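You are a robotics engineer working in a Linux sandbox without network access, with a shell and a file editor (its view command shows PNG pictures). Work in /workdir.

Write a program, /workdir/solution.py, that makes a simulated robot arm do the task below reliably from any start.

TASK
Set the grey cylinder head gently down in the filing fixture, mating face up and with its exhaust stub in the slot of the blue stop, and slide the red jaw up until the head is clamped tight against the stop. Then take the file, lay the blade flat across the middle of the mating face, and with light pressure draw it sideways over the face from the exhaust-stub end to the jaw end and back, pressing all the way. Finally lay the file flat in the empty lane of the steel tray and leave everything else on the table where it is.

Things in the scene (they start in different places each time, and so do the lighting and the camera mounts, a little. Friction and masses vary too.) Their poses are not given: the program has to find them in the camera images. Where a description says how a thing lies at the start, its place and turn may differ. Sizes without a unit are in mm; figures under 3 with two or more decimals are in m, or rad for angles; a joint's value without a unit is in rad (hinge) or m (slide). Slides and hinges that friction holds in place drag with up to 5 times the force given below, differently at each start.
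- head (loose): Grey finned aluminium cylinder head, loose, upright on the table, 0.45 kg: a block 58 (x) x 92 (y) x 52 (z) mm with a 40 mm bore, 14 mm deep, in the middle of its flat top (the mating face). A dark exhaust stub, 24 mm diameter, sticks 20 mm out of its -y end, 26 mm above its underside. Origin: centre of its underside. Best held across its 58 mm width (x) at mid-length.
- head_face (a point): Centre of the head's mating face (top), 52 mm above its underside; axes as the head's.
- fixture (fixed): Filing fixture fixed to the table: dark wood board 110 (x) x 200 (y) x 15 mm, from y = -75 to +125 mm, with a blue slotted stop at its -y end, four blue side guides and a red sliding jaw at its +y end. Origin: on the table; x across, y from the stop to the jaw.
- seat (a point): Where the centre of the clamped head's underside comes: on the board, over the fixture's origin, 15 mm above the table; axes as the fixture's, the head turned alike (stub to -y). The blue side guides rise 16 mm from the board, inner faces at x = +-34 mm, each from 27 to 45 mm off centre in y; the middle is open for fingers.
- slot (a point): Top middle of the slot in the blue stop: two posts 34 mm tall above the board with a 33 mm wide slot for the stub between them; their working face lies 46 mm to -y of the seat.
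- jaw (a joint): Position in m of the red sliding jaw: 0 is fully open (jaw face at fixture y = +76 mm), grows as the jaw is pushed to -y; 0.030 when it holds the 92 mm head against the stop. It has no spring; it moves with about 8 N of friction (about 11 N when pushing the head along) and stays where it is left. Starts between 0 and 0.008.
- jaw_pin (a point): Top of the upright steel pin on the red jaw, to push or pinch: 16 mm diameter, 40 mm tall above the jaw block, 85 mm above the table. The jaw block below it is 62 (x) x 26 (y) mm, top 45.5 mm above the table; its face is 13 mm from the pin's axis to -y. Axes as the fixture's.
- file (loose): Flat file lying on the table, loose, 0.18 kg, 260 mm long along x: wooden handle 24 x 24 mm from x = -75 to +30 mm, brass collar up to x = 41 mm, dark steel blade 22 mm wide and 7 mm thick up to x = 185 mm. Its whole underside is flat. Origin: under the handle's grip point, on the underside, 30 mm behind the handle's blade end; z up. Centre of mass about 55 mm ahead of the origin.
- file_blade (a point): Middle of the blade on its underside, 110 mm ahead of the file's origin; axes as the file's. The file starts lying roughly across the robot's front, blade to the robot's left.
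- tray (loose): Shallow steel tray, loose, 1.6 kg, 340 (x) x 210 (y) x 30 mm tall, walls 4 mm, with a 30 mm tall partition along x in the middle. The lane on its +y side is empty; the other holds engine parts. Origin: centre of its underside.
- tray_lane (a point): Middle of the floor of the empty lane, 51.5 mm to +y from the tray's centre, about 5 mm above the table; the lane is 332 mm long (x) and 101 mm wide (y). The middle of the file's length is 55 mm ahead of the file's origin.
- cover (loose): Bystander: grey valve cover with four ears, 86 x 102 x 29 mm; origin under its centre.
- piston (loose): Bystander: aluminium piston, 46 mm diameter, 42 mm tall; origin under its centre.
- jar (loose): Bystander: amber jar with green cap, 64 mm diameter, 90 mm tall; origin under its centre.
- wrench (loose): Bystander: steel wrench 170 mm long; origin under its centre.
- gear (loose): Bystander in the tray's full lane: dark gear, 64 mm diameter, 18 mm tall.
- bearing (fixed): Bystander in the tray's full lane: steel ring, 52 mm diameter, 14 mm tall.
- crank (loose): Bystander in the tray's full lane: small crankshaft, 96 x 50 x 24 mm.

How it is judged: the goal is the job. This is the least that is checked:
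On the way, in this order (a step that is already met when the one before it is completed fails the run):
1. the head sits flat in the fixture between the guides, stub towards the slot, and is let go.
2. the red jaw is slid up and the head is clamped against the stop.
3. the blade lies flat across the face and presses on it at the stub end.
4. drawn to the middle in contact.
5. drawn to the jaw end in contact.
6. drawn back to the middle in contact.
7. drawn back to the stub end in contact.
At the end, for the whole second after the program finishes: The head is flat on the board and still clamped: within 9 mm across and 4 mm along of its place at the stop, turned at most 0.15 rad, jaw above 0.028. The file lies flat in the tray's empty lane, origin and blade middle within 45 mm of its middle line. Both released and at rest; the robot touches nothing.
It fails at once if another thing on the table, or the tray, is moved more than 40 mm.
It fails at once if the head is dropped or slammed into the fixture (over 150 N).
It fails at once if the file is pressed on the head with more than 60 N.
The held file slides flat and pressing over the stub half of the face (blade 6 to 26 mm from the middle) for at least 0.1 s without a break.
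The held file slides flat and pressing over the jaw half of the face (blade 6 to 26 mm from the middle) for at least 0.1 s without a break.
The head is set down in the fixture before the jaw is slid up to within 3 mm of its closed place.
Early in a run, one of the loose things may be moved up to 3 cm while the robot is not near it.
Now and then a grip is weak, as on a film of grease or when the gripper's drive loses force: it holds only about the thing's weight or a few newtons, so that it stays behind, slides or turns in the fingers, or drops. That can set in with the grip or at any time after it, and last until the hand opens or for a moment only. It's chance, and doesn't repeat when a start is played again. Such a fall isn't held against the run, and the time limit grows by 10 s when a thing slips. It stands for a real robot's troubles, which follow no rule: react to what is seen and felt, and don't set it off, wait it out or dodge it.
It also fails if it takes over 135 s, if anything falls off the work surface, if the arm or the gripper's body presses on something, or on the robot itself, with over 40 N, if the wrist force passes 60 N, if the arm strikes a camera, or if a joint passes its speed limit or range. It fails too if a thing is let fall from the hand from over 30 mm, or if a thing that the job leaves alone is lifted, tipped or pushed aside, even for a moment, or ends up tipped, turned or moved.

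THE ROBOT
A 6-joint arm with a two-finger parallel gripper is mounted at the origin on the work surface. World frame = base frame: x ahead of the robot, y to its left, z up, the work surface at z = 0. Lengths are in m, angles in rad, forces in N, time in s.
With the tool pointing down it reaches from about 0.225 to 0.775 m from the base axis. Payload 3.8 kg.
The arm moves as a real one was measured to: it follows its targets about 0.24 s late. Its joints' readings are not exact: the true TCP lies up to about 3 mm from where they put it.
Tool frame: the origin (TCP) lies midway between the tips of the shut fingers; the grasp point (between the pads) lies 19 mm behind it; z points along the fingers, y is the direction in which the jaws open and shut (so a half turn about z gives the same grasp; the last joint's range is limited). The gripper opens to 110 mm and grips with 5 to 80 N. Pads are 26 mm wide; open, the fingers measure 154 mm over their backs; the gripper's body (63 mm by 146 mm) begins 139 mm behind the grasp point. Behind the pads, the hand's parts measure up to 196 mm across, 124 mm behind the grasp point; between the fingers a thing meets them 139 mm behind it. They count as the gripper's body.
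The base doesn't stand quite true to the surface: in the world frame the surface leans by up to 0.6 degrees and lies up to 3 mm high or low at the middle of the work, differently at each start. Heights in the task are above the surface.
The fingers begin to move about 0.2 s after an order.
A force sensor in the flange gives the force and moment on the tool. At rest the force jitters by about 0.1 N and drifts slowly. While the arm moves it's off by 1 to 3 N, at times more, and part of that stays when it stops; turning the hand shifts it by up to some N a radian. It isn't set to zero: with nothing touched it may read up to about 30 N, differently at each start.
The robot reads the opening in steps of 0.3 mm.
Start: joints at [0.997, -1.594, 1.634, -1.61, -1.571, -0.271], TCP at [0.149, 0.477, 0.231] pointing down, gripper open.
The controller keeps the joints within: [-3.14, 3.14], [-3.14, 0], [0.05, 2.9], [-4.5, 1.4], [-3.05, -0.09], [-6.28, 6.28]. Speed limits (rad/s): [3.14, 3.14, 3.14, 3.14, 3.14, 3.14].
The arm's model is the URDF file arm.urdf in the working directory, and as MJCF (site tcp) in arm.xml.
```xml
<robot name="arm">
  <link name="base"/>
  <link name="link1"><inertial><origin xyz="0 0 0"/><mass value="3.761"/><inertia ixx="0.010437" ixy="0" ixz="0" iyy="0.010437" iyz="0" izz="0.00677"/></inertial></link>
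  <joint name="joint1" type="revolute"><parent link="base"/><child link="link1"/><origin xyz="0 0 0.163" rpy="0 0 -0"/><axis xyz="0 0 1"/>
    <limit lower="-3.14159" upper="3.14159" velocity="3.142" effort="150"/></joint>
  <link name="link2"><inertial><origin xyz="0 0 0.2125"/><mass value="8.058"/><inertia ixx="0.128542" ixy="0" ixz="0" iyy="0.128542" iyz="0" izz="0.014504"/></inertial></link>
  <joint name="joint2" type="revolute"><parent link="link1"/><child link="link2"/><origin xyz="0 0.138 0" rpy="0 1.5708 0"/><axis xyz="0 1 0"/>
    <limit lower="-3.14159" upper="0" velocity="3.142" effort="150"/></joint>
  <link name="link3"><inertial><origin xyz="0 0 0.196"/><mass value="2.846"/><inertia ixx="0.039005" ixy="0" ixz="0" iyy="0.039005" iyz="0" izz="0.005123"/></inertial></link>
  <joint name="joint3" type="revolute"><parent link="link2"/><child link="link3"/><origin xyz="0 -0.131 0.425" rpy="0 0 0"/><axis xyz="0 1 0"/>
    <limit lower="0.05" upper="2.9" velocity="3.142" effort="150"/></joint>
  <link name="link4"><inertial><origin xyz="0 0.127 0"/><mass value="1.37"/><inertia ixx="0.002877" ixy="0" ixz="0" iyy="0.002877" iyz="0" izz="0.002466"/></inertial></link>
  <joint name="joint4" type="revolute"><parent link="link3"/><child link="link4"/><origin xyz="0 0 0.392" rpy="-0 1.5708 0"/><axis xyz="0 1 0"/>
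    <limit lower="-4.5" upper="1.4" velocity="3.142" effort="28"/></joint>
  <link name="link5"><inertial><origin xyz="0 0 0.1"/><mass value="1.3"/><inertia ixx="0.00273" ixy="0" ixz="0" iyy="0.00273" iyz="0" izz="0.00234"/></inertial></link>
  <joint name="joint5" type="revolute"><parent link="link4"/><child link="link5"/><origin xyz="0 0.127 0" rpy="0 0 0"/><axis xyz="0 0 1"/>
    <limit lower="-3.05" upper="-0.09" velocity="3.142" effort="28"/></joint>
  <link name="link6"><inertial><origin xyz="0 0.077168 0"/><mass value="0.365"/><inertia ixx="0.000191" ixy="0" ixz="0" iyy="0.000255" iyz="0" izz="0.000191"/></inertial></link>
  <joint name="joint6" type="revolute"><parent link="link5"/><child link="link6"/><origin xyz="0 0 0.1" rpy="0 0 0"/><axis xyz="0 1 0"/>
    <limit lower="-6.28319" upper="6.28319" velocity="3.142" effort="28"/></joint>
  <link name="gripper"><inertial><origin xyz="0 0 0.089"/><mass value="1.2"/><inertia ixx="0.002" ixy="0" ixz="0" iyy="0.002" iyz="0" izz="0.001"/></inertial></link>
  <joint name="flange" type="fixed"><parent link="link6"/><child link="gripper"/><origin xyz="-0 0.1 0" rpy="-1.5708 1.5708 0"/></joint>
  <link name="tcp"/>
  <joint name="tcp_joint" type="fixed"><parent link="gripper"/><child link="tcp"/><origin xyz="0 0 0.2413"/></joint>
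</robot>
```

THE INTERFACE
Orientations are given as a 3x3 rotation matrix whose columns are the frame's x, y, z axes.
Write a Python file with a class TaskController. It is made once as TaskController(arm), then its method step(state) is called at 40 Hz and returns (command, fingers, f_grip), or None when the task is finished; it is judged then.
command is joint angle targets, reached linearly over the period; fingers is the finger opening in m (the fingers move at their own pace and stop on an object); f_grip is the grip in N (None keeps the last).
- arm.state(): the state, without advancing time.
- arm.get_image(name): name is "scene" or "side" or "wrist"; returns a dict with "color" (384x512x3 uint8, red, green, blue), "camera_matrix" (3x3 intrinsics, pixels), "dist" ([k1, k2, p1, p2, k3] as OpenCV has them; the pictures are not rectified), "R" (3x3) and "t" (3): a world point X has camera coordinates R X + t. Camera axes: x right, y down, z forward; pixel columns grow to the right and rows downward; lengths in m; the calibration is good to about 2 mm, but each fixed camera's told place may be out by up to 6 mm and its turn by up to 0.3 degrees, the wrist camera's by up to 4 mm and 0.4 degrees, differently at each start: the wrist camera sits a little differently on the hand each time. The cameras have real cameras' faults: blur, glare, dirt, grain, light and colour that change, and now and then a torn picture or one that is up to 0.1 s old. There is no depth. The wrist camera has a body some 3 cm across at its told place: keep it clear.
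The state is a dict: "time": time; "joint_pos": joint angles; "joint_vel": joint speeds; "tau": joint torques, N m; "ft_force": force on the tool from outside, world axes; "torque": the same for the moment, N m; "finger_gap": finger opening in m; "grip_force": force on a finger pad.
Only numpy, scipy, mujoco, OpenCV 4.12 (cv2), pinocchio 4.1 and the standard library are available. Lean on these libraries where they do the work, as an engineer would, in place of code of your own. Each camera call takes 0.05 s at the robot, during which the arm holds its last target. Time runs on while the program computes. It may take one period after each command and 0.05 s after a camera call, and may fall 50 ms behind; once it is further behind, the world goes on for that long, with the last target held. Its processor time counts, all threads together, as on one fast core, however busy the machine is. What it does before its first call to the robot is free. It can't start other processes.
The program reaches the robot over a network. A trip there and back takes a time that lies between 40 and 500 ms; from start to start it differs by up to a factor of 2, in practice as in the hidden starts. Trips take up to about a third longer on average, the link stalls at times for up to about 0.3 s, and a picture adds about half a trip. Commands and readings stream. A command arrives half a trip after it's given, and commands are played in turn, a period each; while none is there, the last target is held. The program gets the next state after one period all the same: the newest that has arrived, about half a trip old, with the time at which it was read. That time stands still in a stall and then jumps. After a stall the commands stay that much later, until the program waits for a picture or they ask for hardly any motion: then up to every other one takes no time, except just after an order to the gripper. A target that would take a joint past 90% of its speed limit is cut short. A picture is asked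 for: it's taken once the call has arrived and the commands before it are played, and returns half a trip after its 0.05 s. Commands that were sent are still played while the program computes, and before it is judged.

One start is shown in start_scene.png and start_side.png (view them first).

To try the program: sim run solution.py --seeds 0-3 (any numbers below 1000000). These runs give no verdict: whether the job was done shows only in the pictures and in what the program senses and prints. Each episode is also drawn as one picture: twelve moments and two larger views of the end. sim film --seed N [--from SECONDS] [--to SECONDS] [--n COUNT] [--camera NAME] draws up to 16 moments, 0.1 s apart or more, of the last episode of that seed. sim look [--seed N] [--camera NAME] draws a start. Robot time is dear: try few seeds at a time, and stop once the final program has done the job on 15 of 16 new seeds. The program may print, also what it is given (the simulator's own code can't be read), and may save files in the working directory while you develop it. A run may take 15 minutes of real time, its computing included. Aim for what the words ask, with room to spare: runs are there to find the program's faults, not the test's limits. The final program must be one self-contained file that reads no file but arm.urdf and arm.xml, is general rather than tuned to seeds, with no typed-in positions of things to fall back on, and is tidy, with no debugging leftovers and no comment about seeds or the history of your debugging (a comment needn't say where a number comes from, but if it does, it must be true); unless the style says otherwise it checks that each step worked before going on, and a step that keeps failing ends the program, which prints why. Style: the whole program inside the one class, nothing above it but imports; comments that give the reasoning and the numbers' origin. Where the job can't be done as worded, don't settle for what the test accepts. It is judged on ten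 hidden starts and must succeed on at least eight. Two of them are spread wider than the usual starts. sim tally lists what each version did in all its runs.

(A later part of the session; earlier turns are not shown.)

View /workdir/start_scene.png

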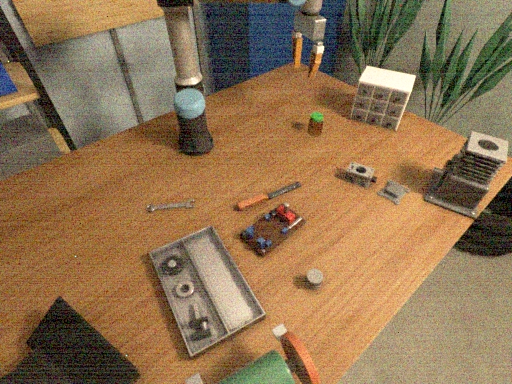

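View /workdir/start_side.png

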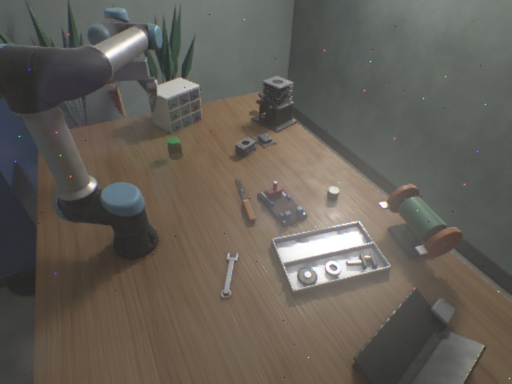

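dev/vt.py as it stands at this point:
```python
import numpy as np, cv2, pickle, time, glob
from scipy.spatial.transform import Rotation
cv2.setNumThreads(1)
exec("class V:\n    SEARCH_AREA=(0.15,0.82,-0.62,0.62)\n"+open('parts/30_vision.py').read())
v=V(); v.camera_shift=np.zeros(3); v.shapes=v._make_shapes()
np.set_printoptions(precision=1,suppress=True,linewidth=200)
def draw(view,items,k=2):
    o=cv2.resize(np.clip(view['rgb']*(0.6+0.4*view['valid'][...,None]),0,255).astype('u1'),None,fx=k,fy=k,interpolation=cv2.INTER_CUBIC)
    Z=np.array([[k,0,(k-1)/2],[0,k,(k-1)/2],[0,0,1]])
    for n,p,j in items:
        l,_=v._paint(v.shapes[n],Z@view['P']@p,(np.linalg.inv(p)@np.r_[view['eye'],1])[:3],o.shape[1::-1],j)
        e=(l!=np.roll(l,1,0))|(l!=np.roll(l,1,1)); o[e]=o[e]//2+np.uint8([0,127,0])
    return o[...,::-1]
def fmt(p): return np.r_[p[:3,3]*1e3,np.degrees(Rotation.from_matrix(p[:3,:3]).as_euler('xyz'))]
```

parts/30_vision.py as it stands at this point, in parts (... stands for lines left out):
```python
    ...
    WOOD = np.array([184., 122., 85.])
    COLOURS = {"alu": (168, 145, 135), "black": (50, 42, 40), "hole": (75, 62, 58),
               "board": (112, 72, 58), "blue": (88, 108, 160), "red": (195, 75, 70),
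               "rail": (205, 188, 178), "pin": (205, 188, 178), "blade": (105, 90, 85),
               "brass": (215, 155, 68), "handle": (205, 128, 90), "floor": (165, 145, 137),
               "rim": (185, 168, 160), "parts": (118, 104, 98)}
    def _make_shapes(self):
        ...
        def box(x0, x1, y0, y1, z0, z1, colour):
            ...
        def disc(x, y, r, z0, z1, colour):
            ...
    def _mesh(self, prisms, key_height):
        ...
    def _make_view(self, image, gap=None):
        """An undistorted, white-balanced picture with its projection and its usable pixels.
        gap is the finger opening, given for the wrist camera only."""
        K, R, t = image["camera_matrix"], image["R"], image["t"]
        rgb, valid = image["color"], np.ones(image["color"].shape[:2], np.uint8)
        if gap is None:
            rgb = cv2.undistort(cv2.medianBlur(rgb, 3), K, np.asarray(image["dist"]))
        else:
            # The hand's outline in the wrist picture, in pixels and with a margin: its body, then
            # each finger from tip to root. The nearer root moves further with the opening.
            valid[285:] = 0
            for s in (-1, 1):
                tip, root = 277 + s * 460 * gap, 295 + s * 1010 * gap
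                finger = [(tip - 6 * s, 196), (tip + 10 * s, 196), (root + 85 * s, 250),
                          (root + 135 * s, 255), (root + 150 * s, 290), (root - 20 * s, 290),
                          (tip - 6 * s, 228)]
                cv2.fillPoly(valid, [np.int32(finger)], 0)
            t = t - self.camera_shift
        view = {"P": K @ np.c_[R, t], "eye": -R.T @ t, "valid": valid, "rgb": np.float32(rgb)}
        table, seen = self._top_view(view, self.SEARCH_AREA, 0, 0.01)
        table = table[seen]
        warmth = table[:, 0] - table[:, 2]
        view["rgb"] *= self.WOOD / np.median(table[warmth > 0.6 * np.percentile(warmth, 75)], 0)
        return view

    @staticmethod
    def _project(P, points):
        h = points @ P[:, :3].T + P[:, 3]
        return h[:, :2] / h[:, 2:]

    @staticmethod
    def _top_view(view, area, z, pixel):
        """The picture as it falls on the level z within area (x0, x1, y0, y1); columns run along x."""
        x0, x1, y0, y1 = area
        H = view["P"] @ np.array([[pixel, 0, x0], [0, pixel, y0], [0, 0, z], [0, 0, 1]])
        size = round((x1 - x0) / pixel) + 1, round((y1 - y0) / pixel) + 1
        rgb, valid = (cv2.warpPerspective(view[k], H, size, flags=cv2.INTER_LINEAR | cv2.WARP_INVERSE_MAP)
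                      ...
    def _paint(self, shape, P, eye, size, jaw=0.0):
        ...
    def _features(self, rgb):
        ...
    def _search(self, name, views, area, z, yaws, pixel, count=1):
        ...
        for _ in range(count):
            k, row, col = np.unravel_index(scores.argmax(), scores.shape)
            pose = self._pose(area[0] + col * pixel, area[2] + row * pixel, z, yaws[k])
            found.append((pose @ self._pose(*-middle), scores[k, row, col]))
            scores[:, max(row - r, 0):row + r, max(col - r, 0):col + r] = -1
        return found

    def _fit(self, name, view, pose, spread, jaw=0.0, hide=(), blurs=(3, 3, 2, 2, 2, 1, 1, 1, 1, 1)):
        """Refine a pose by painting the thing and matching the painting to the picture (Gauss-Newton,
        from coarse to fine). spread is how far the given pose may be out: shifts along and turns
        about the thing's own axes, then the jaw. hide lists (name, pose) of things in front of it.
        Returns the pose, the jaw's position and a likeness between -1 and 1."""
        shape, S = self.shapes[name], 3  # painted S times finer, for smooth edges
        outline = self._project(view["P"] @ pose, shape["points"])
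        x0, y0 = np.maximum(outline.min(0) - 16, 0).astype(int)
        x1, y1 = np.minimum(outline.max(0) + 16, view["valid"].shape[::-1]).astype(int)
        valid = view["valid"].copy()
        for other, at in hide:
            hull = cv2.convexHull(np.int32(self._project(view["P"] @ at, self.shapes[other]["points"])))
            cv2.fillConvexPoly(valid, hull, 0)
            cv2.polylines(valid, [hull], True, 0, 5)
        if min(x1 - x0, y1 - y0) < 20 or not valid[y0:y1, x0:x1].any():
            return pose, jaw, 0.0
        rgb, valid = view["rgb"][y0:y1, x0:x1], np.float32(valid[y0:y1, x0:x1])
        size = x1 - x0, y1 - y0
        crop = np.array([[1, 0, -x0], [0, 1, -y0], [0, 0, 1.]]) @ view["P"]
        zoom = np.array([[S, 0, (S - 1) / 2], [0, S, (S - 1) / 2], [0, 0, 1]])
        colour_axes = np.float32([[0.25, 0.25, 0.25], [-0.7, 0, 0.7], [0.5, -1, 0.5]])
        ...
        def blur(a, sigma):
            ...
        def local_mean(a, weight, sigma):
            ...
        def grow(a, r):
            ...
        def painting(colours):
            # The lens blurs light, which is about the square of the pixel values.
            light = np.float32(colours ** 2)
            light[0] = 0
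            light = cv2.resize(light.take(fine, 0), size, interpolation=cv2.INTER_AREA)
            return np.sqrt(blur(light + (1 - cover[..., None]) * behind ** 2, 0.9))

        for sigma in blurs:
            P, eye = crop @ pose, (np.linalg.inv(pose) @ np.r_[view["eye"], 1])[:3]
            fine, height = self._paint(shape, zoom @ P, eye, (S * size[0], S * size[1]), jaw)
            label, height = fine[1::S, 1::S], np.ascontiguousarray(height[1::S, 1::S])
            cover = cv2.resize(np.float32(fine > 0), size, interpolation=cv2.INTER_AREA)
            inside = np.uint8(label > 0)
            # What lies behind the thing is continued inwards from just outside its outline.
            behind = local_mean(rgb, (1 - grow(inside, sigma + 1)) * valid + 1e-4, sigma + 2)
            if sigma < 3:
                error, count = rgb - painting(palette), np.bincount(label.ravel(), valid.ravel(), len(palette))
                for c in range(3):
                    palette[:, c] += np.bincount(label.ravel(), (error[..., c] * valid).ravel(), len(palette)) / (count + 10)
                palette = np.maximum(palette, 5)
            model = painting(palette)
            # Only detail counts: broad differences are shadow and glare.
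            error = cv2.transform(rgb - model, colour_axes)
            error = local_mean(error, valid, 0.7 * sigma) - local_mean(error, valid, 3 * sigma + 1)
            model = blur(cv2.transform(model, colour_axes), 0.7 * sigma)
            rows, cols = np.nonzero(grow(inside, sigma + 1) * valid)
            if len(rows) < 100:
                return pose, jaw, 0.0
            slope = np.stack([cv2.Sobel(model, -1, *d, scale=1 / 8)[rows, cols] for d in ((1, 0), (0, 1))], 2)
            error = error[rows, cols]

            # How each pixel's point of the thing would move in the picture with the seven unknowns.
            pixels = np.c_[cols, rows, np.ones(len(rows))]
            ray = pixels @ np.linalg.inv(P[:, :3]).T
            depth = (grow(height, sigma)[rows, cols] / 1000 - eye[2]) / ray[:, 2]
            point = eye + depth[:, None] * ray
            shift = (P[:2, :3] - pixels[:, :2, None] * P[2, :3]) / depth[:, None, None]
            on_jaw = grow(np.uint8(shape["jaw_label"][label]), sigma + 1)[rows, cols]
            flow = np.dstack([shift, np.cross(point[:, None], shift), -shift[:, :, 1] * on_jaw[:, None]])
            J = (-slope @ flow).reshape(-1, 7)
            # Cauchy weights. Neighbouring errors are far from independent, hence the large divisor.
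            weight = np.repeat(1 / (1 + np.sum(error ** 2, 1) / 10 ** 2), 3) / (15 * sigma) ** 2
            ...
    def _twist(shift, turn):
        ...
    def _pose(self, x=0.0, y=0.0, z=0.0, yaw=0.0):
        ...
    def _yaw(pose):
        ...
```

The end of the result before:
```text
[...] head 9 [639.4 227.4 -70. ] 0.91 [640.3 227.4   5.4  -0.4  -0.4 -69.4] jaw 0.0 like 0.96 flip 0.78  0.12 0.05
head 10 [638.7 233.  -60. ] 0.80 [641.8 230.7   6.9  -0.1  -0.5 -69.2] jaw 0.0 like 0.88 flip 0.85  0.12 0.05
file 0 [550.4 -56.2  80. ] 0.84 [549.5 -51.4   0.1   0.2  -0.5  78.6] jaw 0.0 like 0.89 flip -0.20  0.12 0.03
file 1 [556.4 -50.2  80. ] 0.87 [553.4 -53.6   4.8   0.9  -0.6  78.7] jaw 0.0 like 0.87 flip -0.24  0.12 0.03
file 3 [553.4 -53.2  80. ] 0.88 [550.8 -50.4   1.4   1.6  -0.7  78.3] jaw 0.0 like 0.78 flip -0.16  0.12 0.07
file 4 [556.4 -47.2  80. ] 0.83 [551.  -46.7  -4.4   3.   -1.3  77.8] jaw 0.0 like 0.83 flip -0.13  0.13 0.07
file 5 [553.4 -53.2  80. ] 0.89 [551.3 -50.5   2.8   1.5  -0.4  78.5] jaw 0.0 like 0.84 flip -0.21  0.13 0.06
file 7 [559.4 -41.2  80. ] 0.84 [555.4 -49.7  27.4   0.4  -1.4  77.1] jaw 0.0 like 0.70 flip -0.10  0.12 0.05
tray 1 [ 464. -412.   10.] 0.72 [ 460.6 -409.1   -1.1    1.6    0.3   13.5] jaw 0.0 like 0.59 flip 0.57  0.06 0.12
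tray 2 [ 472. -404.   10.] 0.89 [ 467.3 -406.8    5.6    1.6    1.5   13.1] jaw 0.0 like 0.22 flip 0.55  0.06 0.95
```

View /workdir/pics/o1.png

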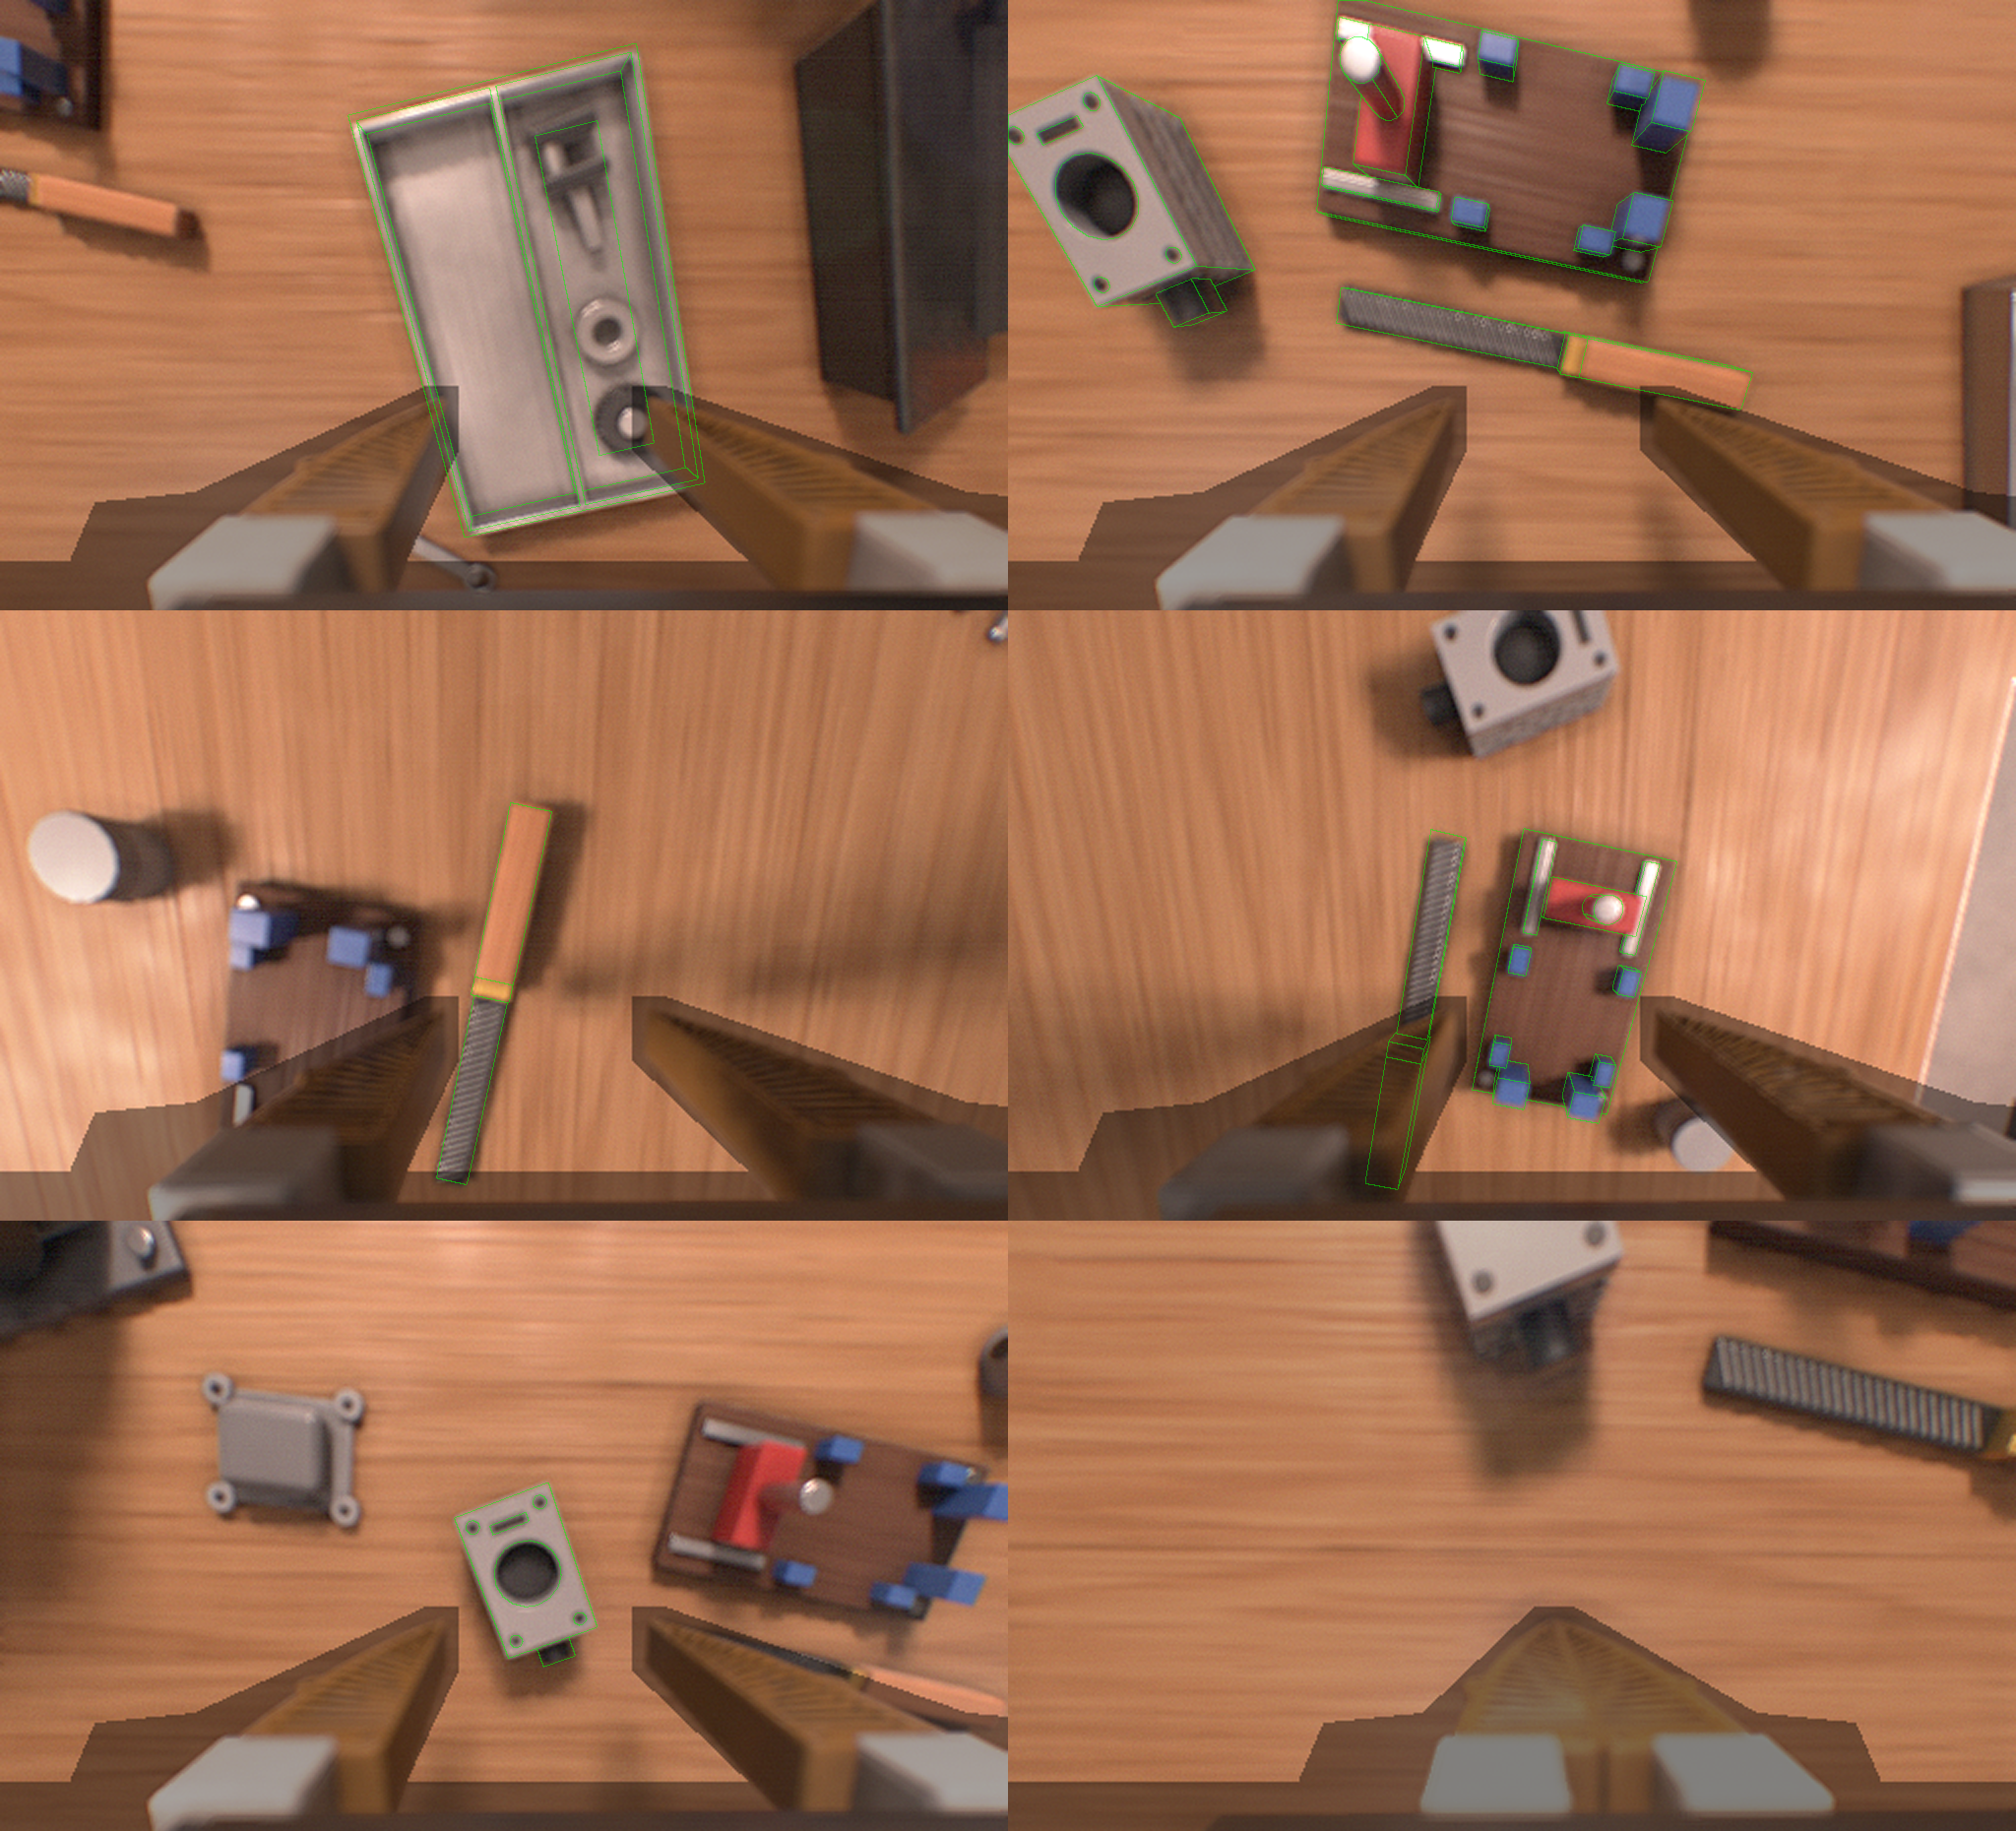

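```bash
cd /workdir; python - <<'E'
s=open('parts/30_vision.py').read()
a=s.index("        valid = view[\"valid\"].copy()\n"); b=s.index("        if min(x1 - x0")
s=s[:a]+"        valid = view[\"valid\"]\n"+s[b:]
s=s.replace("jaw=0.0, hide=(), blurs","jaw=0.0, blurs").replace(" hide lists (name, pose) of things in front of it.","")
s=s.replace("(15 * sigma) ** 2","(40 * sigma) ** 2")
s=s.replace('''    @staticmethod
    def _project(''','''    def _without(self, view, **things):
        """The view with the given things (name=pose) blanked out."""
        valid = view["valid"].copy()
        for name, pose in things.items():
            hull = cv2.convexHull(np.int32(self._project(view["P"] @ pose, self.shapes[name]["points"])))
            cv2.fillConvexPoly(valid, hull, 0)
            cv2.polylines(valid, [hull], True, 0, 5)
        return {**view, "valid": valid}

    @staticmethod
    def _project(''')
s=s.replace("(tip - 6 * s, 228)]","(tip - 9 * s, 230)]")
open('parts/30_vision.py','w').write(s)
E
cat > parts/00_head.py <<'E'
import cv2
import mujoco
import numpy as np
from scipy.spatial.transform import Rotation


class TaskController:
    """Clamps the cylinder head in the fixture, draw-files its face and puts the file away.

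    The job is one generator, and each yield is one control period. The fixed cameras say roughly
    where things are, the wrist camera says exactly, and the force sensor finds the heights and the
    end of the jaw's travel. Poses are 4x4 matrices in the world frame."""

    class Setback(Exception):
        """A step did not work; the message says why."""

    PERIOD = 0.025
    TRIES = 4
    # The table in front of the robot, as far as the arm reaches: x0, x1, y0, y1.
    SEARCH_AREA = (0.12, 0.80, -0.62, 0.62)
    # Fingertips and loads travel above the tallest things: the jar (90 mm) and the pin (85 mm).
    CLEAR = 0.105
    OPEN = 0.11

    # How far a pose handed to the fit may be out: x, y, z, turns about x, y, z, jaw.
    ON_TABLE = (0.01, 0.01, 0.004, 0.005, 0.005, 0.2, 1e-6)
    WITH_JAW = (0.01, 0.01, 0.004, 0.005, 0.005, 0.2, 0.01)

    def __init__(self, arm):
        cv2.setNumThreads(1)
        self.arm = arm
        self.model = mujoco.MjModel.from_xml_path("arm.xml")
        self.data = mujoco.MjData(self.model)
        self.shapes = self._make_shapes()
        self.camera_shift = np.zeros(3)  # true minus told place of the wrist camera, in its axes
        self.poses = {}                  # where each thing was last seen
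        self.jaw = 0.004
        self.held = None                 # name of the thing in the fingers
        self.opening, self.grip = self.OPEN, 20.0
        self.job = None

    def step(self, state):
        self.state = state
        if self.job is None:
            self.q = np.array(state["joint_pos"])
            self.tool = self._forward(self.q)
            self.job = self._job()
        try:
            next(self.job)
        except StopIteration:
            return None
        return self.q.copy(), self.opening, self.grip

    def _say(self, text):
        print(f"{self.state['time']:6.1f} s  {text}")

E
cat > parts/20_motion.py <<'E'
    # ------------------------------------------------------------------ motion

    def _forward(self, q):
        self.data.qpos[:] = q
        mujoco.mj_kinematics(self.model, self.data)
        T = np.eye(4)
        T[:3, :3], T[:3, 3] = self.data.site("tcp").xmat.reshape(3, 3), self.data.site("tcp").xpos
        return T

    def _inverse(self, goal, q):
        """Newton's method from the nearby joint angles q."""
        q, J = q.copy(), np.zeros((6, 6))
        for _ in range(30):
            T = self._forward(q)
            turn = cv2.Rodrigues(goal[:3, :3] @ T[:3, :3].T)[0].ravel()
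            error = np.r_[goal[:3, 3] - T[:3, 3], turn]
            if np.abs(error).max() < 2e-5:
                if np.all(np.abs(q - self.model.jnt_range.mean(1)) < np.ptp(self.model.jnt_range, 1) / 2 - 0.03):
                    return q
                break
            mujoco.mj_comPos(self.model, self.data)
            mujoco.mj_jacSite(self.model, self.data, J[:3], J[3:], self.model.site("tcp").id)
            q += np.linalg.solve(J.T @ J + 1e-5 * np.eye(6), J.T @ error)
        raise self.Setback(f"the arm cannot reach {goal[:3, 3].round(3)}")

    def _hand(self, point, yaw):
        """The tool pointing down at point, its x axis at yaw. The camera is on its -x side."""
        return self._pose(*point, yaw) @ np.diag([1., -1, -1, 1])

    @staticmethod
    def _at_height(pose, z):
        pose = pose.copy()
        pose[2, 3] = z
        return pose

    @staticmethod
    def _wrap(angle):
        return (angle + np.pi) % (2 * np.pi) - np.pi

    def _nearer(self, yaw):
        """yaw or its opposite, whichever the hand has less far to turn to."""
        return yaw if np.cos(yaw - self._yaw(self.tool)) >= 0 else yaw + np.pi

    def _measured(self):
        return self._forward(self.state["joint_pos"])[:3, 3]

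    def _command(self, tool):
        """One period with this target. Fingers that close on a held thing have lost it."""
        self.q, self.tool = self._inverse(tool, self.q), tool
        yield
        if self.held and self.state["finger_gap"] < self.held_gap - 0.008:
            name, self.held = self.held, None
            self.lost_at = self._measured()
            raise self.Setback(f"the {name} slipped out of the fingers")

    def _shift(self, offset):
        yield from self._command(self._pose(*offset) @ self.tool)

    def _wait(self, seconds):
        for _ in range(round(seconds / self.PERIOD)):
            yield from self._command(self.tool)

    def _move(self, goal, speed=0.6):
        """A straight minimum-jerk move; speed is its peak."""
        start = self.tool
        turn = self._wrap(self._yaw(goal) - self._yaw(start))
        # The last joint turns against the hand's yaw; go the long way round before it runs out.
        if abs(self.q[5] - turn) > 4.7:
            turn += 2 * np.pi * np.sign(self.q[5] - turn)
        tilt = Rotation.from_matrix((self._pose(yaw=turn) @ start)[:3, :3].T @ goal[:3, :3]).as_rotvec()
        way = goal[:3, 3] - start[:3, 3]

        def between(u):
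            T = self._pose(yaw=u * turn) @ start @ self._twist((0, 0, 0), u * tilt)
            T[:3, 3] = start[:3, 3] + u * way
            return T

        path = [self.q]
        for u in np.linspace(0.1, 1, 10):
            path.append(self._inverse(between(u), path[-1]))
        # Minimum jerk peaks at 1.875 times the mean speed, and at 5.77 length / time^2. Joints stay
        # under 2.5 of their 3.14 rad/s, and a load is accelerated gently.
        length, joint = np.linalg.norm(way), 10 * np.abs(np.diff(path, axis=0)).max()
        seconds = max(1.875 * length / speed, 1.875 * joint / 2.5, np.sqrt(5.77 * joint / 6),
                      np.sqrt(5.77 * length / (1.0 if self.held else 1.8)), self.PERIOD)
        for u in np.linspace(0, 1, int(seconds / self.PERIOD) + 2)[1:]:
            yield from self._command(between(u ** 3 * (10 - 15 * u + 6 * u * u)))

    def _travel(self, goal, height):
        """Rise to height if the hand is lower, then cross to above goal at that height."""
        if self.tool[2, 3] < height - 0.012:
            yield from self._move(self._at_height(self.tool, height))
        yield from self._move(self._at_height(goal, height))

    def _settle(self, tolerance=0.0015):
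        """Wait until the readings show the arm at its target (or it plainly gets no nearer)."""
        for _ in range(60):
            if (np.linalg.norm(self._measured() - self.tool[:3, 3]) < tolerance
                    and np.abs(self.state["joint_pos"] - self.q).max() < 5 * tolerance):
                return
            yield from self._command(self.tool)

    def _load(self):
        return np.r_[self.state["ft_force"], self.state["torque"]]

    def _mean_load(self, periods=6):
        loads = []
        for _ in range(periods):
            yield from self._command(self.tool)
            loads.append(self._load())
        return np.mean(loads, 0)

    def _tare(self):
        """The sensor's zero moves whenever the arm does, so it is taken just before each touch."""
        yield from self._settle(0.0006)
        self.zero = yield from self._mean_load()

    def _creep(self, direction, speed, lead):
        """One period's advance, never more than lead beyond where the arm was last seen to be.
        Whatever the link's delay or stalls, an obstacle is then pressed in by at most lead."""
        room = lead - (self.tool[:3, 3] - self._measured()) @ direction
        yield from self._shift(direction * np.clip(room, 0, speed * self.PERIOD))

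    def _touch_down(self, depth, force=2.5):
        """Creep down by at most depth until something pushes back; ends just touching it. Fingers
        on the table were measured at 10 N/mm, so 2 mm of lead presses with 20 N at worst."""
        yield from self._tare()
        floor, recent = self.tool[2, 3] - depth, [0.0] * 3
        while np.median(recent) < force:
            if self.tool[2, 3] < floor:
                raise self.Setback("felt nothing where the surface should be")
            yield from self._creep(np.array([0, 0, -1.]), 0.004, 0.002)
            recent = recent[1:] + [(self._load() - self.zero)[2]]
        yield from self._command(self._at_height(self.tool, self._measured()[2]))

    def _fingers(self, opening, grip=None):
        """Order an opening and wait until the fingers have got there or have stopped on something."""
        self.opening, self.grip = opening, grip or self.grip
        first, since, last = self.state["finger_gap"], self.state["time"], self.state["finger_gap"]
        for _ in range(100):
            yield from self._command(self.tool)
            gap = self.state["finger_gap"]
            if abs(gap - last) > 0.0005:
                since, last = self.state["time"], gap
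            if abs(gap - opening) < 0.002 or (abs(gap - first) > 0.003 and self.state["time"] - since > 0.2):
                return

    def _picture(self):
        """A wrist view. It is taken a trip after the readings that show the arm nearly there, which
        leaves time for the last millimetre and for a stale frame."""
        yield from self._settle()
        gap = self.state["finger_gap"]
        image = self.arm.get_image("wrist")
        return self._make_view(image, gap)

E
cat > parts/10_job.py <<'E'
    # ------------------------------------------------------------------ the job

    def _job(self):
        steps = (("find the things", self._survey), ("measure the fixture", self._measure_fixture),
                 ("seat the head", self._seat_head), ("clamp the head", self._clamp),
                 ("file the face", self._file_face), ("put the file away", self._stow_file))
        for title, action in steps:
            for attempt in range(1, self.TRIES + 1):
                try:
                    yield from action()
                    self._say(f"done: {title}")
                    break
                except self.Setback as setback:
                    self._say(f"try {attempt} to {title} failed: {setback}")
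                    yield from self._recover()
            else:
                self._say(f"giving up: could not {title}")
                return

    def _recover(self):
        """Get to an empty hand above everything. A grip that has slipped is not trusted again: the
        thing goes back to where it was picked up, a place known to be free."""
        if self.held:
            try:
                yield from self._travel(self.picked_at, max(self.tool[2, 3], self.picked_at[2, 3] + 0.01)
                                        if self._is_near(self.picked_at) else self.picked_at[2, 3] + self.CLEAR)
                # In a light grip a crooked thing rights itself against the table without force.
                self.grip = 10.0
                yield from self._move(self._pose(z=0.002) @ self.picked_at, 0.12)
                yield from self._settle()
            except self.Setback as setback:
                self._say(f"while putting it back, {setback}")
        if self.held:
            yield from self._let_go()
        yield from self._move(self._at_height(self.tool, max(self.tool[2, 3], self.CLEAR + 0.01)))

    def _is_near(self, pose):
        return np.linalg.norm((self.tool - pose)[:2, 3]) < 0.01

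    def _survey(self):
        """Rough poses from the two fixed cameras, the plainest things first."""
        views = [self._make_view(self.arm.get_image(name)) for name in ("scene", "side")]
        # The file starts with its blade to the robot's left. The head's two ends look alike from afar.
        for name, pixel, yaws in (("tray", 0.01, range(0, 360, 10)), ("fixture", 0.006, range(0, 360, 10)),
                                  ("head", 0.004, range(0, 180, 15)), ("file", 0.005, range(0, 181, 10))):
            self.poses[name] = self._best_from_afar(name, views, pixel, np.radians(yaws))
            views = [self._without(view, **{name: self.poses[name]}) for view in views]
        yield

    def _best_from_afar(self, name, views, pixel, yaws):
        """The top view only roughly suits slanting cameras, so its best few finds for the small
        things are checked against the pictures in true perspective."""
        finds = self._search(name, views, self.SEARCH_AREA, 0, yaws, pixel, 4)
        if name in ("head", "file"):
            finds = [(pose, (score + np.mean([self._fit(name, view, pose, self.ON_TABLE, blurs=(2, 2, 1, 1))[2]
                                              for view in views])) / 2) for pose, score in finds]
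        pose, score = max(finds, key=lambda find: find[1])
        self._say(f"{name} at {pose[:2, 3].round(3)} {[round(float(f[1]), 2) for f in finds]}")
        if score < 0.45:
            raise self.Setback(f"the fixed cameras do not show the {name}")
        return pose

    def _look_at(self, point, yaw, height=CLEAR + 0.01):
        """A wrist view of point. The camera is 70 mm off the tool's axis; with the point 45 mm off
        it on that side, it is seen from nearly straight above and clear of the fingers."""
        self.opening = self.opening if self.held else self.OPEN
        yield from self._travel(self._hand(point, yaw) @ self._pose(x=0.045), height)
        return (yield from self._picture())

    def _middle(self, name, pose):
        points = self.shapes[name]["points"]
        return (pose @ np.r_[(points.min(0) + points.max(0))[:2] / 2, 0, 1])[:3]

    def _search_near(self, name, view, reach, pixel, yaws):
        x, y, z = self._middle(name, self.poses[name])
        return self._search(name, [view], (x - reach, x + reach, y - reach, y + reach), z,
                            self._yaw(self.poses[name]) + np.radians(yaws), pixel)[0]

    def _measure_fixture(self):
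        """Two views half a turn apart. The wrist camera's mounting error shifts them in opposite
        directions, so their mean is right and half their difference is that error."""
        rough, fits = self.poses["fixture"], []
        yaw = self._nearer(self._yaw(rough) + np.pi / 2)
        for turn in (0, np.pi):
            view = yield from self._look_at(self._middle("fixture", rough), yaw + turn)
            pose, _ = self._search_near("fixture", view, 0.03, 0.003, range(-15, 16, 5))
            pose, jaw, likeness = self._fit("fixture", view, pose, self.WITH_JAW, self.jaw)
            self._say(f"fixture {self._fmt(pose)} jaw {jaw:.4f} {likeness:.2f}")
            if likeness < 0.5:
                raise self.Setback("the wrist camera does not show the fixture clearly")
            fits.append((pose, jaw))
        (a, jaw_a), (b, jaw_b) = fits
        error = (a - b)[:3, 3] / 2 * (1, 1, 0)
        if np.linalg.norm(error) > 0.008 or abs(self._wrap(self._yaw(a) - self._yaw(b))) > 0.03:
            raise self.Setback("the two views of the fixture disagree")
        self.camera_shift = self.camera_shift + view["R"] @ error
        self.poses["fixture"] = self._pose(*(a + b)[:3, 3] / 2, self._yaw(a + b))
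        self.jaw = (jaw_a + jaw_b) / 2

    def _locate(self, name, yaw):
        """The exact pose of the head or the file, seen just before it is gripped, as it may have
        been moved or dropped since the last look."""
        view = yield from self._look_at(self._middle(name, self.poses[name]), yaw)
        pose, score = self._search_near(name, view, 0.06, 0.003, range(0, 360, 10))
        middle = self._pose(x=0.055 * (name == "file"))
        fits = [self._fit(name, view, start, self.ON_TABLE)
                for start in (pose, pose @ middle @ self._pose(yaw=np.pi) @ np.linalg.inv(middle))]
        pose, _, likeness = max(fits, key=lambda fit: fit[2])
        self._say(f"{name} {self._fmt(pose)} {score:.2f} {[round(f[2], 2) for f in fits]}")
        if likeness < 0.6:
            raise self.Setback(f"the {name} is not where it was")
        self.poses[name] = self._pose(*pose[:3, 3], self._yaw(pose))
        return self.poses[name]

    def _fmt(self, p):
        return np.r_[p[:3, 3] * 1e3, np.degrees(Rotation.from_matrix(p[:3, :3]).as_euler('xyz'))].round(1).tolist()

    def _take(self, name, width, grip):
        """Close on the thing and check by the opening that it is squarely between the pads."""
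        yield from self._settle()
        yield from self._fingers(0.0, grip)
        gap = self.state["finger_gap"]
        if abs(gap - width) > 0.004:
            yield from self._fingers(width + 0.016)
            raise self.Setback(f"the fingers closed to {gap * 1000:.0f} mm on the {name}")
        self.held, self.held_gap, self.picked_at = name, gap, self.tool

    def _let_go(self):
        self.held = None
        yield from self._fingers(self.held_gap + 0.016)

    def _see_in_hand(self, view):
        """The held thing's pose in the tool frame. The flat pads leave it free only to slide along
        them and to turn about the closing axis: the head's x, the file's y."""
        spread = {"head": (0.002, 0.01, 0.01, 0.2, 0.005, 0.01, 1e-6),
                  "file": (0.01, 0.002, 0.002, 0.005, 0.2, 0.01, 1e-6)}[self.held]
        pose, _, likeness = self._fit(self.held, view, self.tool @ self.in_hand, spread)
        self._say(f"in hand {self._fmt(np.linalg.inv(self.tool @ self.in_hand) @ pose)} {likeness:.2f}")
        return np.linalg.inv(self.tool) @ pose, likeness

    def _seat_head(self):
        yaw = self._nearer(self._yaw(self.poses["head"]) + np.pi / 2)
        head = yield from self._locate("head", yaw)
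        # Fingertips 12 mm above the underside put the pads' middle just above the head's.
        grasp = self._hand(head[:3, 3] + (0, 0, 0.012), self._nearer(self._yaw(head) + np.pi / 2))
        self.opening = 0.076
        yield from self._travel(grasp, self.tool[2, 3] - 0.015)
        yield from self._move(grasp, 0.2)
        # 25 N holds several times the head's weight, yet slips before the wrist is overloaded.
        yield from self._take("head", 0.058, 25.0)
        self.in_hand = np.linalg.inv(grasp) @ head
        yield from self._move(self._pose(z=0.02) @ grasp)
        self._see_in_hand((yield from self._picture()))

        # 6 mm short of the stop: the stub is well into the slot, and the jaw at least 16 mm away.
        seat = self.poses["fixture"] @ self._pose(y=0.006, z=0.015)
        goal = seat @ np.linalg.inv(self.in_hand)
        yield from self._travel(goal, grasp[2, 3] + self.CLEAR - 0.005)
        yield from self._move(self._pose(z=0.04) @ goal, 0.2)
        self._see_in_hand((yield from self._picture()))
        yield from self._move(self._pose(z=0.006) @ goal, 0.08)
        yield from self._touch_down(0.014)
        self._say(f"touch {(self.tool - goal)[2, 3]:.4f}")
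        yield from self._let_go()
        self.poses["head"] = seat
        yield from self._check_fixture()

    def _check_fixture(self):
        """Look at the fixture with the head in it; the head's pose relative to the seat."""
        fixture = self.poses["fixture"]
        view = yield from self._look_at(self._middle("fixture", fixture), self._nearer(self._yaw(fixture) + np.pi / 2))
        head, _, likeness = self._fit("head", view, self.poses["head"], (0.01, 0.01, 0.01, 0.1, 0.1, 0.2, 1e-6))
        seen, self.jaw, like2 = self._fit("fixture", self._without(view, head=head), fixture, self.WITH_JAW, self.jaw)
        self._say(f"head in fixture {self._fmt(np.linalg.inv(fixture) @ head)} {likeness:.2f} fixture {self._fmt(np.linalg.inv(fixture) @ seen)} jaw {self.jaw:.4f} {like2:.2f}")
        self.poses["head"] = head

    def _clamp(self):
        fixture = self.poses["fixture"]
        push = -fixture[:3, 1]
        self.opening, self.grip = 0.0, 60.0
        start = self._hand((fixture @ (0, 0.097 - self.jaw + 0.016, 0.055, 1))[:3], self._nearer(self._yaw(fixture)))
        yield from self._travel(start, self.CLEAR + 0.01)
        yield from self._move(start, 0.2)
        yield from self._tare()
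        self._say("push")
        while (self._load() - self.zero)[:3] @ -push < 45 and (self.tool - start)[:3, 3] @ push < 0.05:
            yield from self._creep(push, 0.005, 0.004)
        self._say("pushed")
        yield from self._move(self._pose(*(-0.012 * push)) @ self.tool)
        self.jaw = 0.03
        self.poses["head"] = fixture @ self._pose(z=0.015)
        yield from self._check_fixture()

    def _pick_file(self):
        file = yield from self._locate("file", self._yaw(self.poses["file"]) + np.pi)
        # As near the collar as the 26 mm pads allow, to shorten the blade's lever; camera over the blade.
        grasp = self._hand((file @ (0.013, 0, 0, 1))[:3], self._yaw(file) + np.pi)
        self.opening = 0.042
        yield from self._travel(grasp, self.tool[2, 3] - 0.015)
        yield from self._move(self._at_height(grasp, self.poses["fixture"][2, 3] + 0.008), 0.2)
        yield from self._touch_down(0.016)
        self.table = self.tool[2, 3]
        self._say(f"table {self.table:.4f}")
        yield from self._move(self._pose(z=0.0015) @ self.tool)
        yield from self._take("file", 0.024, 80.0)
        self.in_hand = np.linalg.inv(self.tool) @ self._at_height(file, self.table)
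        self._see_in_hand((yield from self._picture()))
        yield from self._move(self._pose(z=0.02) @ self.tool)
        self._see_in_hand((yield from self._picture()))

    def _file_face(self):
        if not self.held:
            yield from self._pick_file()
        fixture, head = self.poses["fixture"], self.poses["head"]
        yaw = self._yaw(fixture)
        yaw += np.pi * (fixture[:2, 0] @ fixture[:2, 3] < 0)
        along = fixture[:3, 1]
        blade = self._pose(*(head[:2, 3] - 0.032 * along[:2]), self.table + 0.067, yaw)
        goal = blade @ self._pose(x=-0.110) @ np.linalg.inv(self.in_hand)
        yield from self._travel(goal, self.table + self.CLEAR - 0.005)
        yield from self._move(self._pose(z=0.006) @ goal, 0.1)
        self._see_in_hand((yield from self._picture()))
        yield from self._touch_down(0.012, 1.5)
        self._say(f"touch {(self.tool - goal)[2, 3]:.4f}")
        for _ in range(3):
            yield from self._shift((0, 0, -0.0005))
            yield from self._wait(1.2)
            if (self._load() - self.zero)[2] > 6:
                break
        self._see_in_hand((yield from self._picture()))
        self._say("stroke")
        for s in (1, -1):
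            yield from self._move(self._pose(*(s * 0.064 * along)) @ self.tool, 0.04)
        yield from self._wait(0.7)
        self._say("stroked")
        yield from self._move(self._pose(z=0.03) @ self.tool)
        self._see_in_hand((yield from self._picture()))

    def _stow_file(self):
        if not self.held:
            yield from self._pick_file()

        def goal_for(tray):
            yaw = self._nearer(self._yaw(tray)) + np.pi
            lane = self._pose(*(tray @ (0, 0.0515, 0.005, 1))[:3], yaw)
            return lane @ self._pose(x=-0.055) @ np.linalg.inv(self.in_hand)

        yield from self._travel(goal_for(self.poses["tray"]), self.table + self.CLEAR)
        view = yield from self._picture()
        self._see_in_hand(view)
        view = self._without(view, file=self.tool @ self.in_hand)
        tray, score = self._search_near("tray", view, 0.05, 0.006, range(-15, 16, 3))
        fit, _, likeness = self._fit("tray", view, tray, self.ON_TABLE, blurs=(3, 2, 2, 1))
        self._say(f"tray {self._fmt(self.poses['tray'])} {self._fmt(tray)} {score:.2f} {self._fmt(fit)} {likeness:.2f}")
        self.poses["tray"] = self._pose(*fit[:2, 3], self.table, self._yaw(fit))
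        goal = goal_for(self.poses["tray"])
        yield from self._move(self._pose(z=0.045) @ goal, 0.2)
        yield from self._move(self._pose(z=0.009) @ goal, 0.1)
        yield from self._touch_down(0.02)
        self._say(f"touch {(self.tool - goal)[2, 3]:.4f}")
        self.poses["file"] = self.tool @ self.in_hand
        yield from self._let_go()
        yield from self._move(self._at_height(self.tool, self.CLEAR))
        self.opening = self.OPEN
        yield from self._wait(0.5)
        view = yield from self._picture()
        file, _, likeness = self._fit("file", view, self.poses["file"], self.ON_TABLE)
        self._say(f"file in tray {self._fmt(np.linalg.inv(self.poses['tray']) @ file)} {likeness:.2f}")

E
sed -i 's/view = {"P": K @ np.c_\[R, t\], "eye"/view = {"P": K @ np.c_[R, t], "R": R, "eye"/' parts/30_vision.py
cat > dev/wrap.py <<'E'


import pickle, hashlib
_Base = TaskController
class _Arm:
    def __init__(s, arm, o): s.a, s.o = arm, o
    def state(s): return s.a.state()
    def get_image(s, n):
        im = s.a.get_image(n)
        s.o.ims.append(dict(im, name=n, time=s.o.state['time'], gap=s.o.state['finger_gap'], tool=s.o.tool, shift=s.o.camera_shift.copy(), held=s.o.held, in_hand=getattr(s.o,'in_hand',None), poses=dict(s.o.poses)))
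        return im
class TaskController(_Base):
    def __init__(s, arm):
        s.ims, s.log, s.msgs = [], [], []
        super().__init__(_Arm(arm, s))
    def _say(s, t):
        s.msgs.append((s.state['time'], t)); super()._say(t)
    def dump(s):
        n = hashlib.md5(s.ims[0]['t'].tobytes()).hexdigest()[:5]
        pickle.dump((s.ims, np.array(s.log), s.msgs), open(f'data/run_{n}.pkl', 'wb')); return n
    def step(s, st):
        r = super().step(st)
        s.log.append(np.r_[st['time'], s.tool[:3, 3], s._measured(), st['ft_force'], st['torque'], st['finger_gap'], st['grip_force'], s._yaw(s.tool), s.opening, s.grip])
        if len(s.log) == 1: print('id', s.dump())
        if r is None or len(s.log) % 800 == 0: s.dump()
        return r
E
cat > dev/build.sh <<'E'
cd /workdir; cat parts/*.py > solution.py; cat solution.py dev/wrap.py > dev/logged.py
E
sh dev/build.sh; sim run dev/logged.py --seeds 1
```

```text
seed 1: stopped at 135.01 s: out of time (135.01 s, 0.87 s of it while the program computed)
  peaks (forces smoothed over 0.04 s; joint_speed as a share of its limit): {'wrist_N': 26.03, 'joint_speed': 0.77}
  printed:
       0.0 s  tray at [ 0.64 -0.29] [0.93, 0.86, 0.84, 0.83]
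       0.0 s  fixture at [0.706 0.015] [0.82, 0.62, 0.62, 0.62]
       0.0 s  head at [0.562 0.249] [0.84, 0.49, 0.52, 0.38]
       0.0 s  file at [0.53  0.006] [0.85, 0.65, 0.76, 0.69]
    id 3ab73
       1.8 s  done: find the things
       4.8 s  fixture [704.6, 24.6, -2.7, 0.1, 0.1, 9.8] jaw 0.0025 0.87
       8.9 s  fixture [707.2, 29.8, -1.6, -0.1, 0.1, 9.4] jaw 0.0034 0.85
       8.9 s  done: measure the fixture
      11.9 s  head [550.3, 242.9, -0.3, -0.0, -0.1, 101.4] 0.90 [0.92, 0.79]
      17.0 s  in hand [-0.7, 1.4, 0.6, 0.2, -0.0, 0.1] 0.93
      23.6 s  in hand [-0.7, 0.5, 0.2, -0.2, -0.0, 0.1] 0.86
      27.9 s  touch 0.0013
      30.4 s  head in fixture [0.9, 6.1, 17.2, -0.1, -0.8, 0.2] 0.94 fixture [-0.1, 0.3, -1.0, 0.1, 0.1, 0.2] jaw 0.0025 0.88
      30.4 s  done: seat the head
      34.8 s  push
seed 1 drawn, picture: /workdir/pics/film_19_1.png
1 run
```

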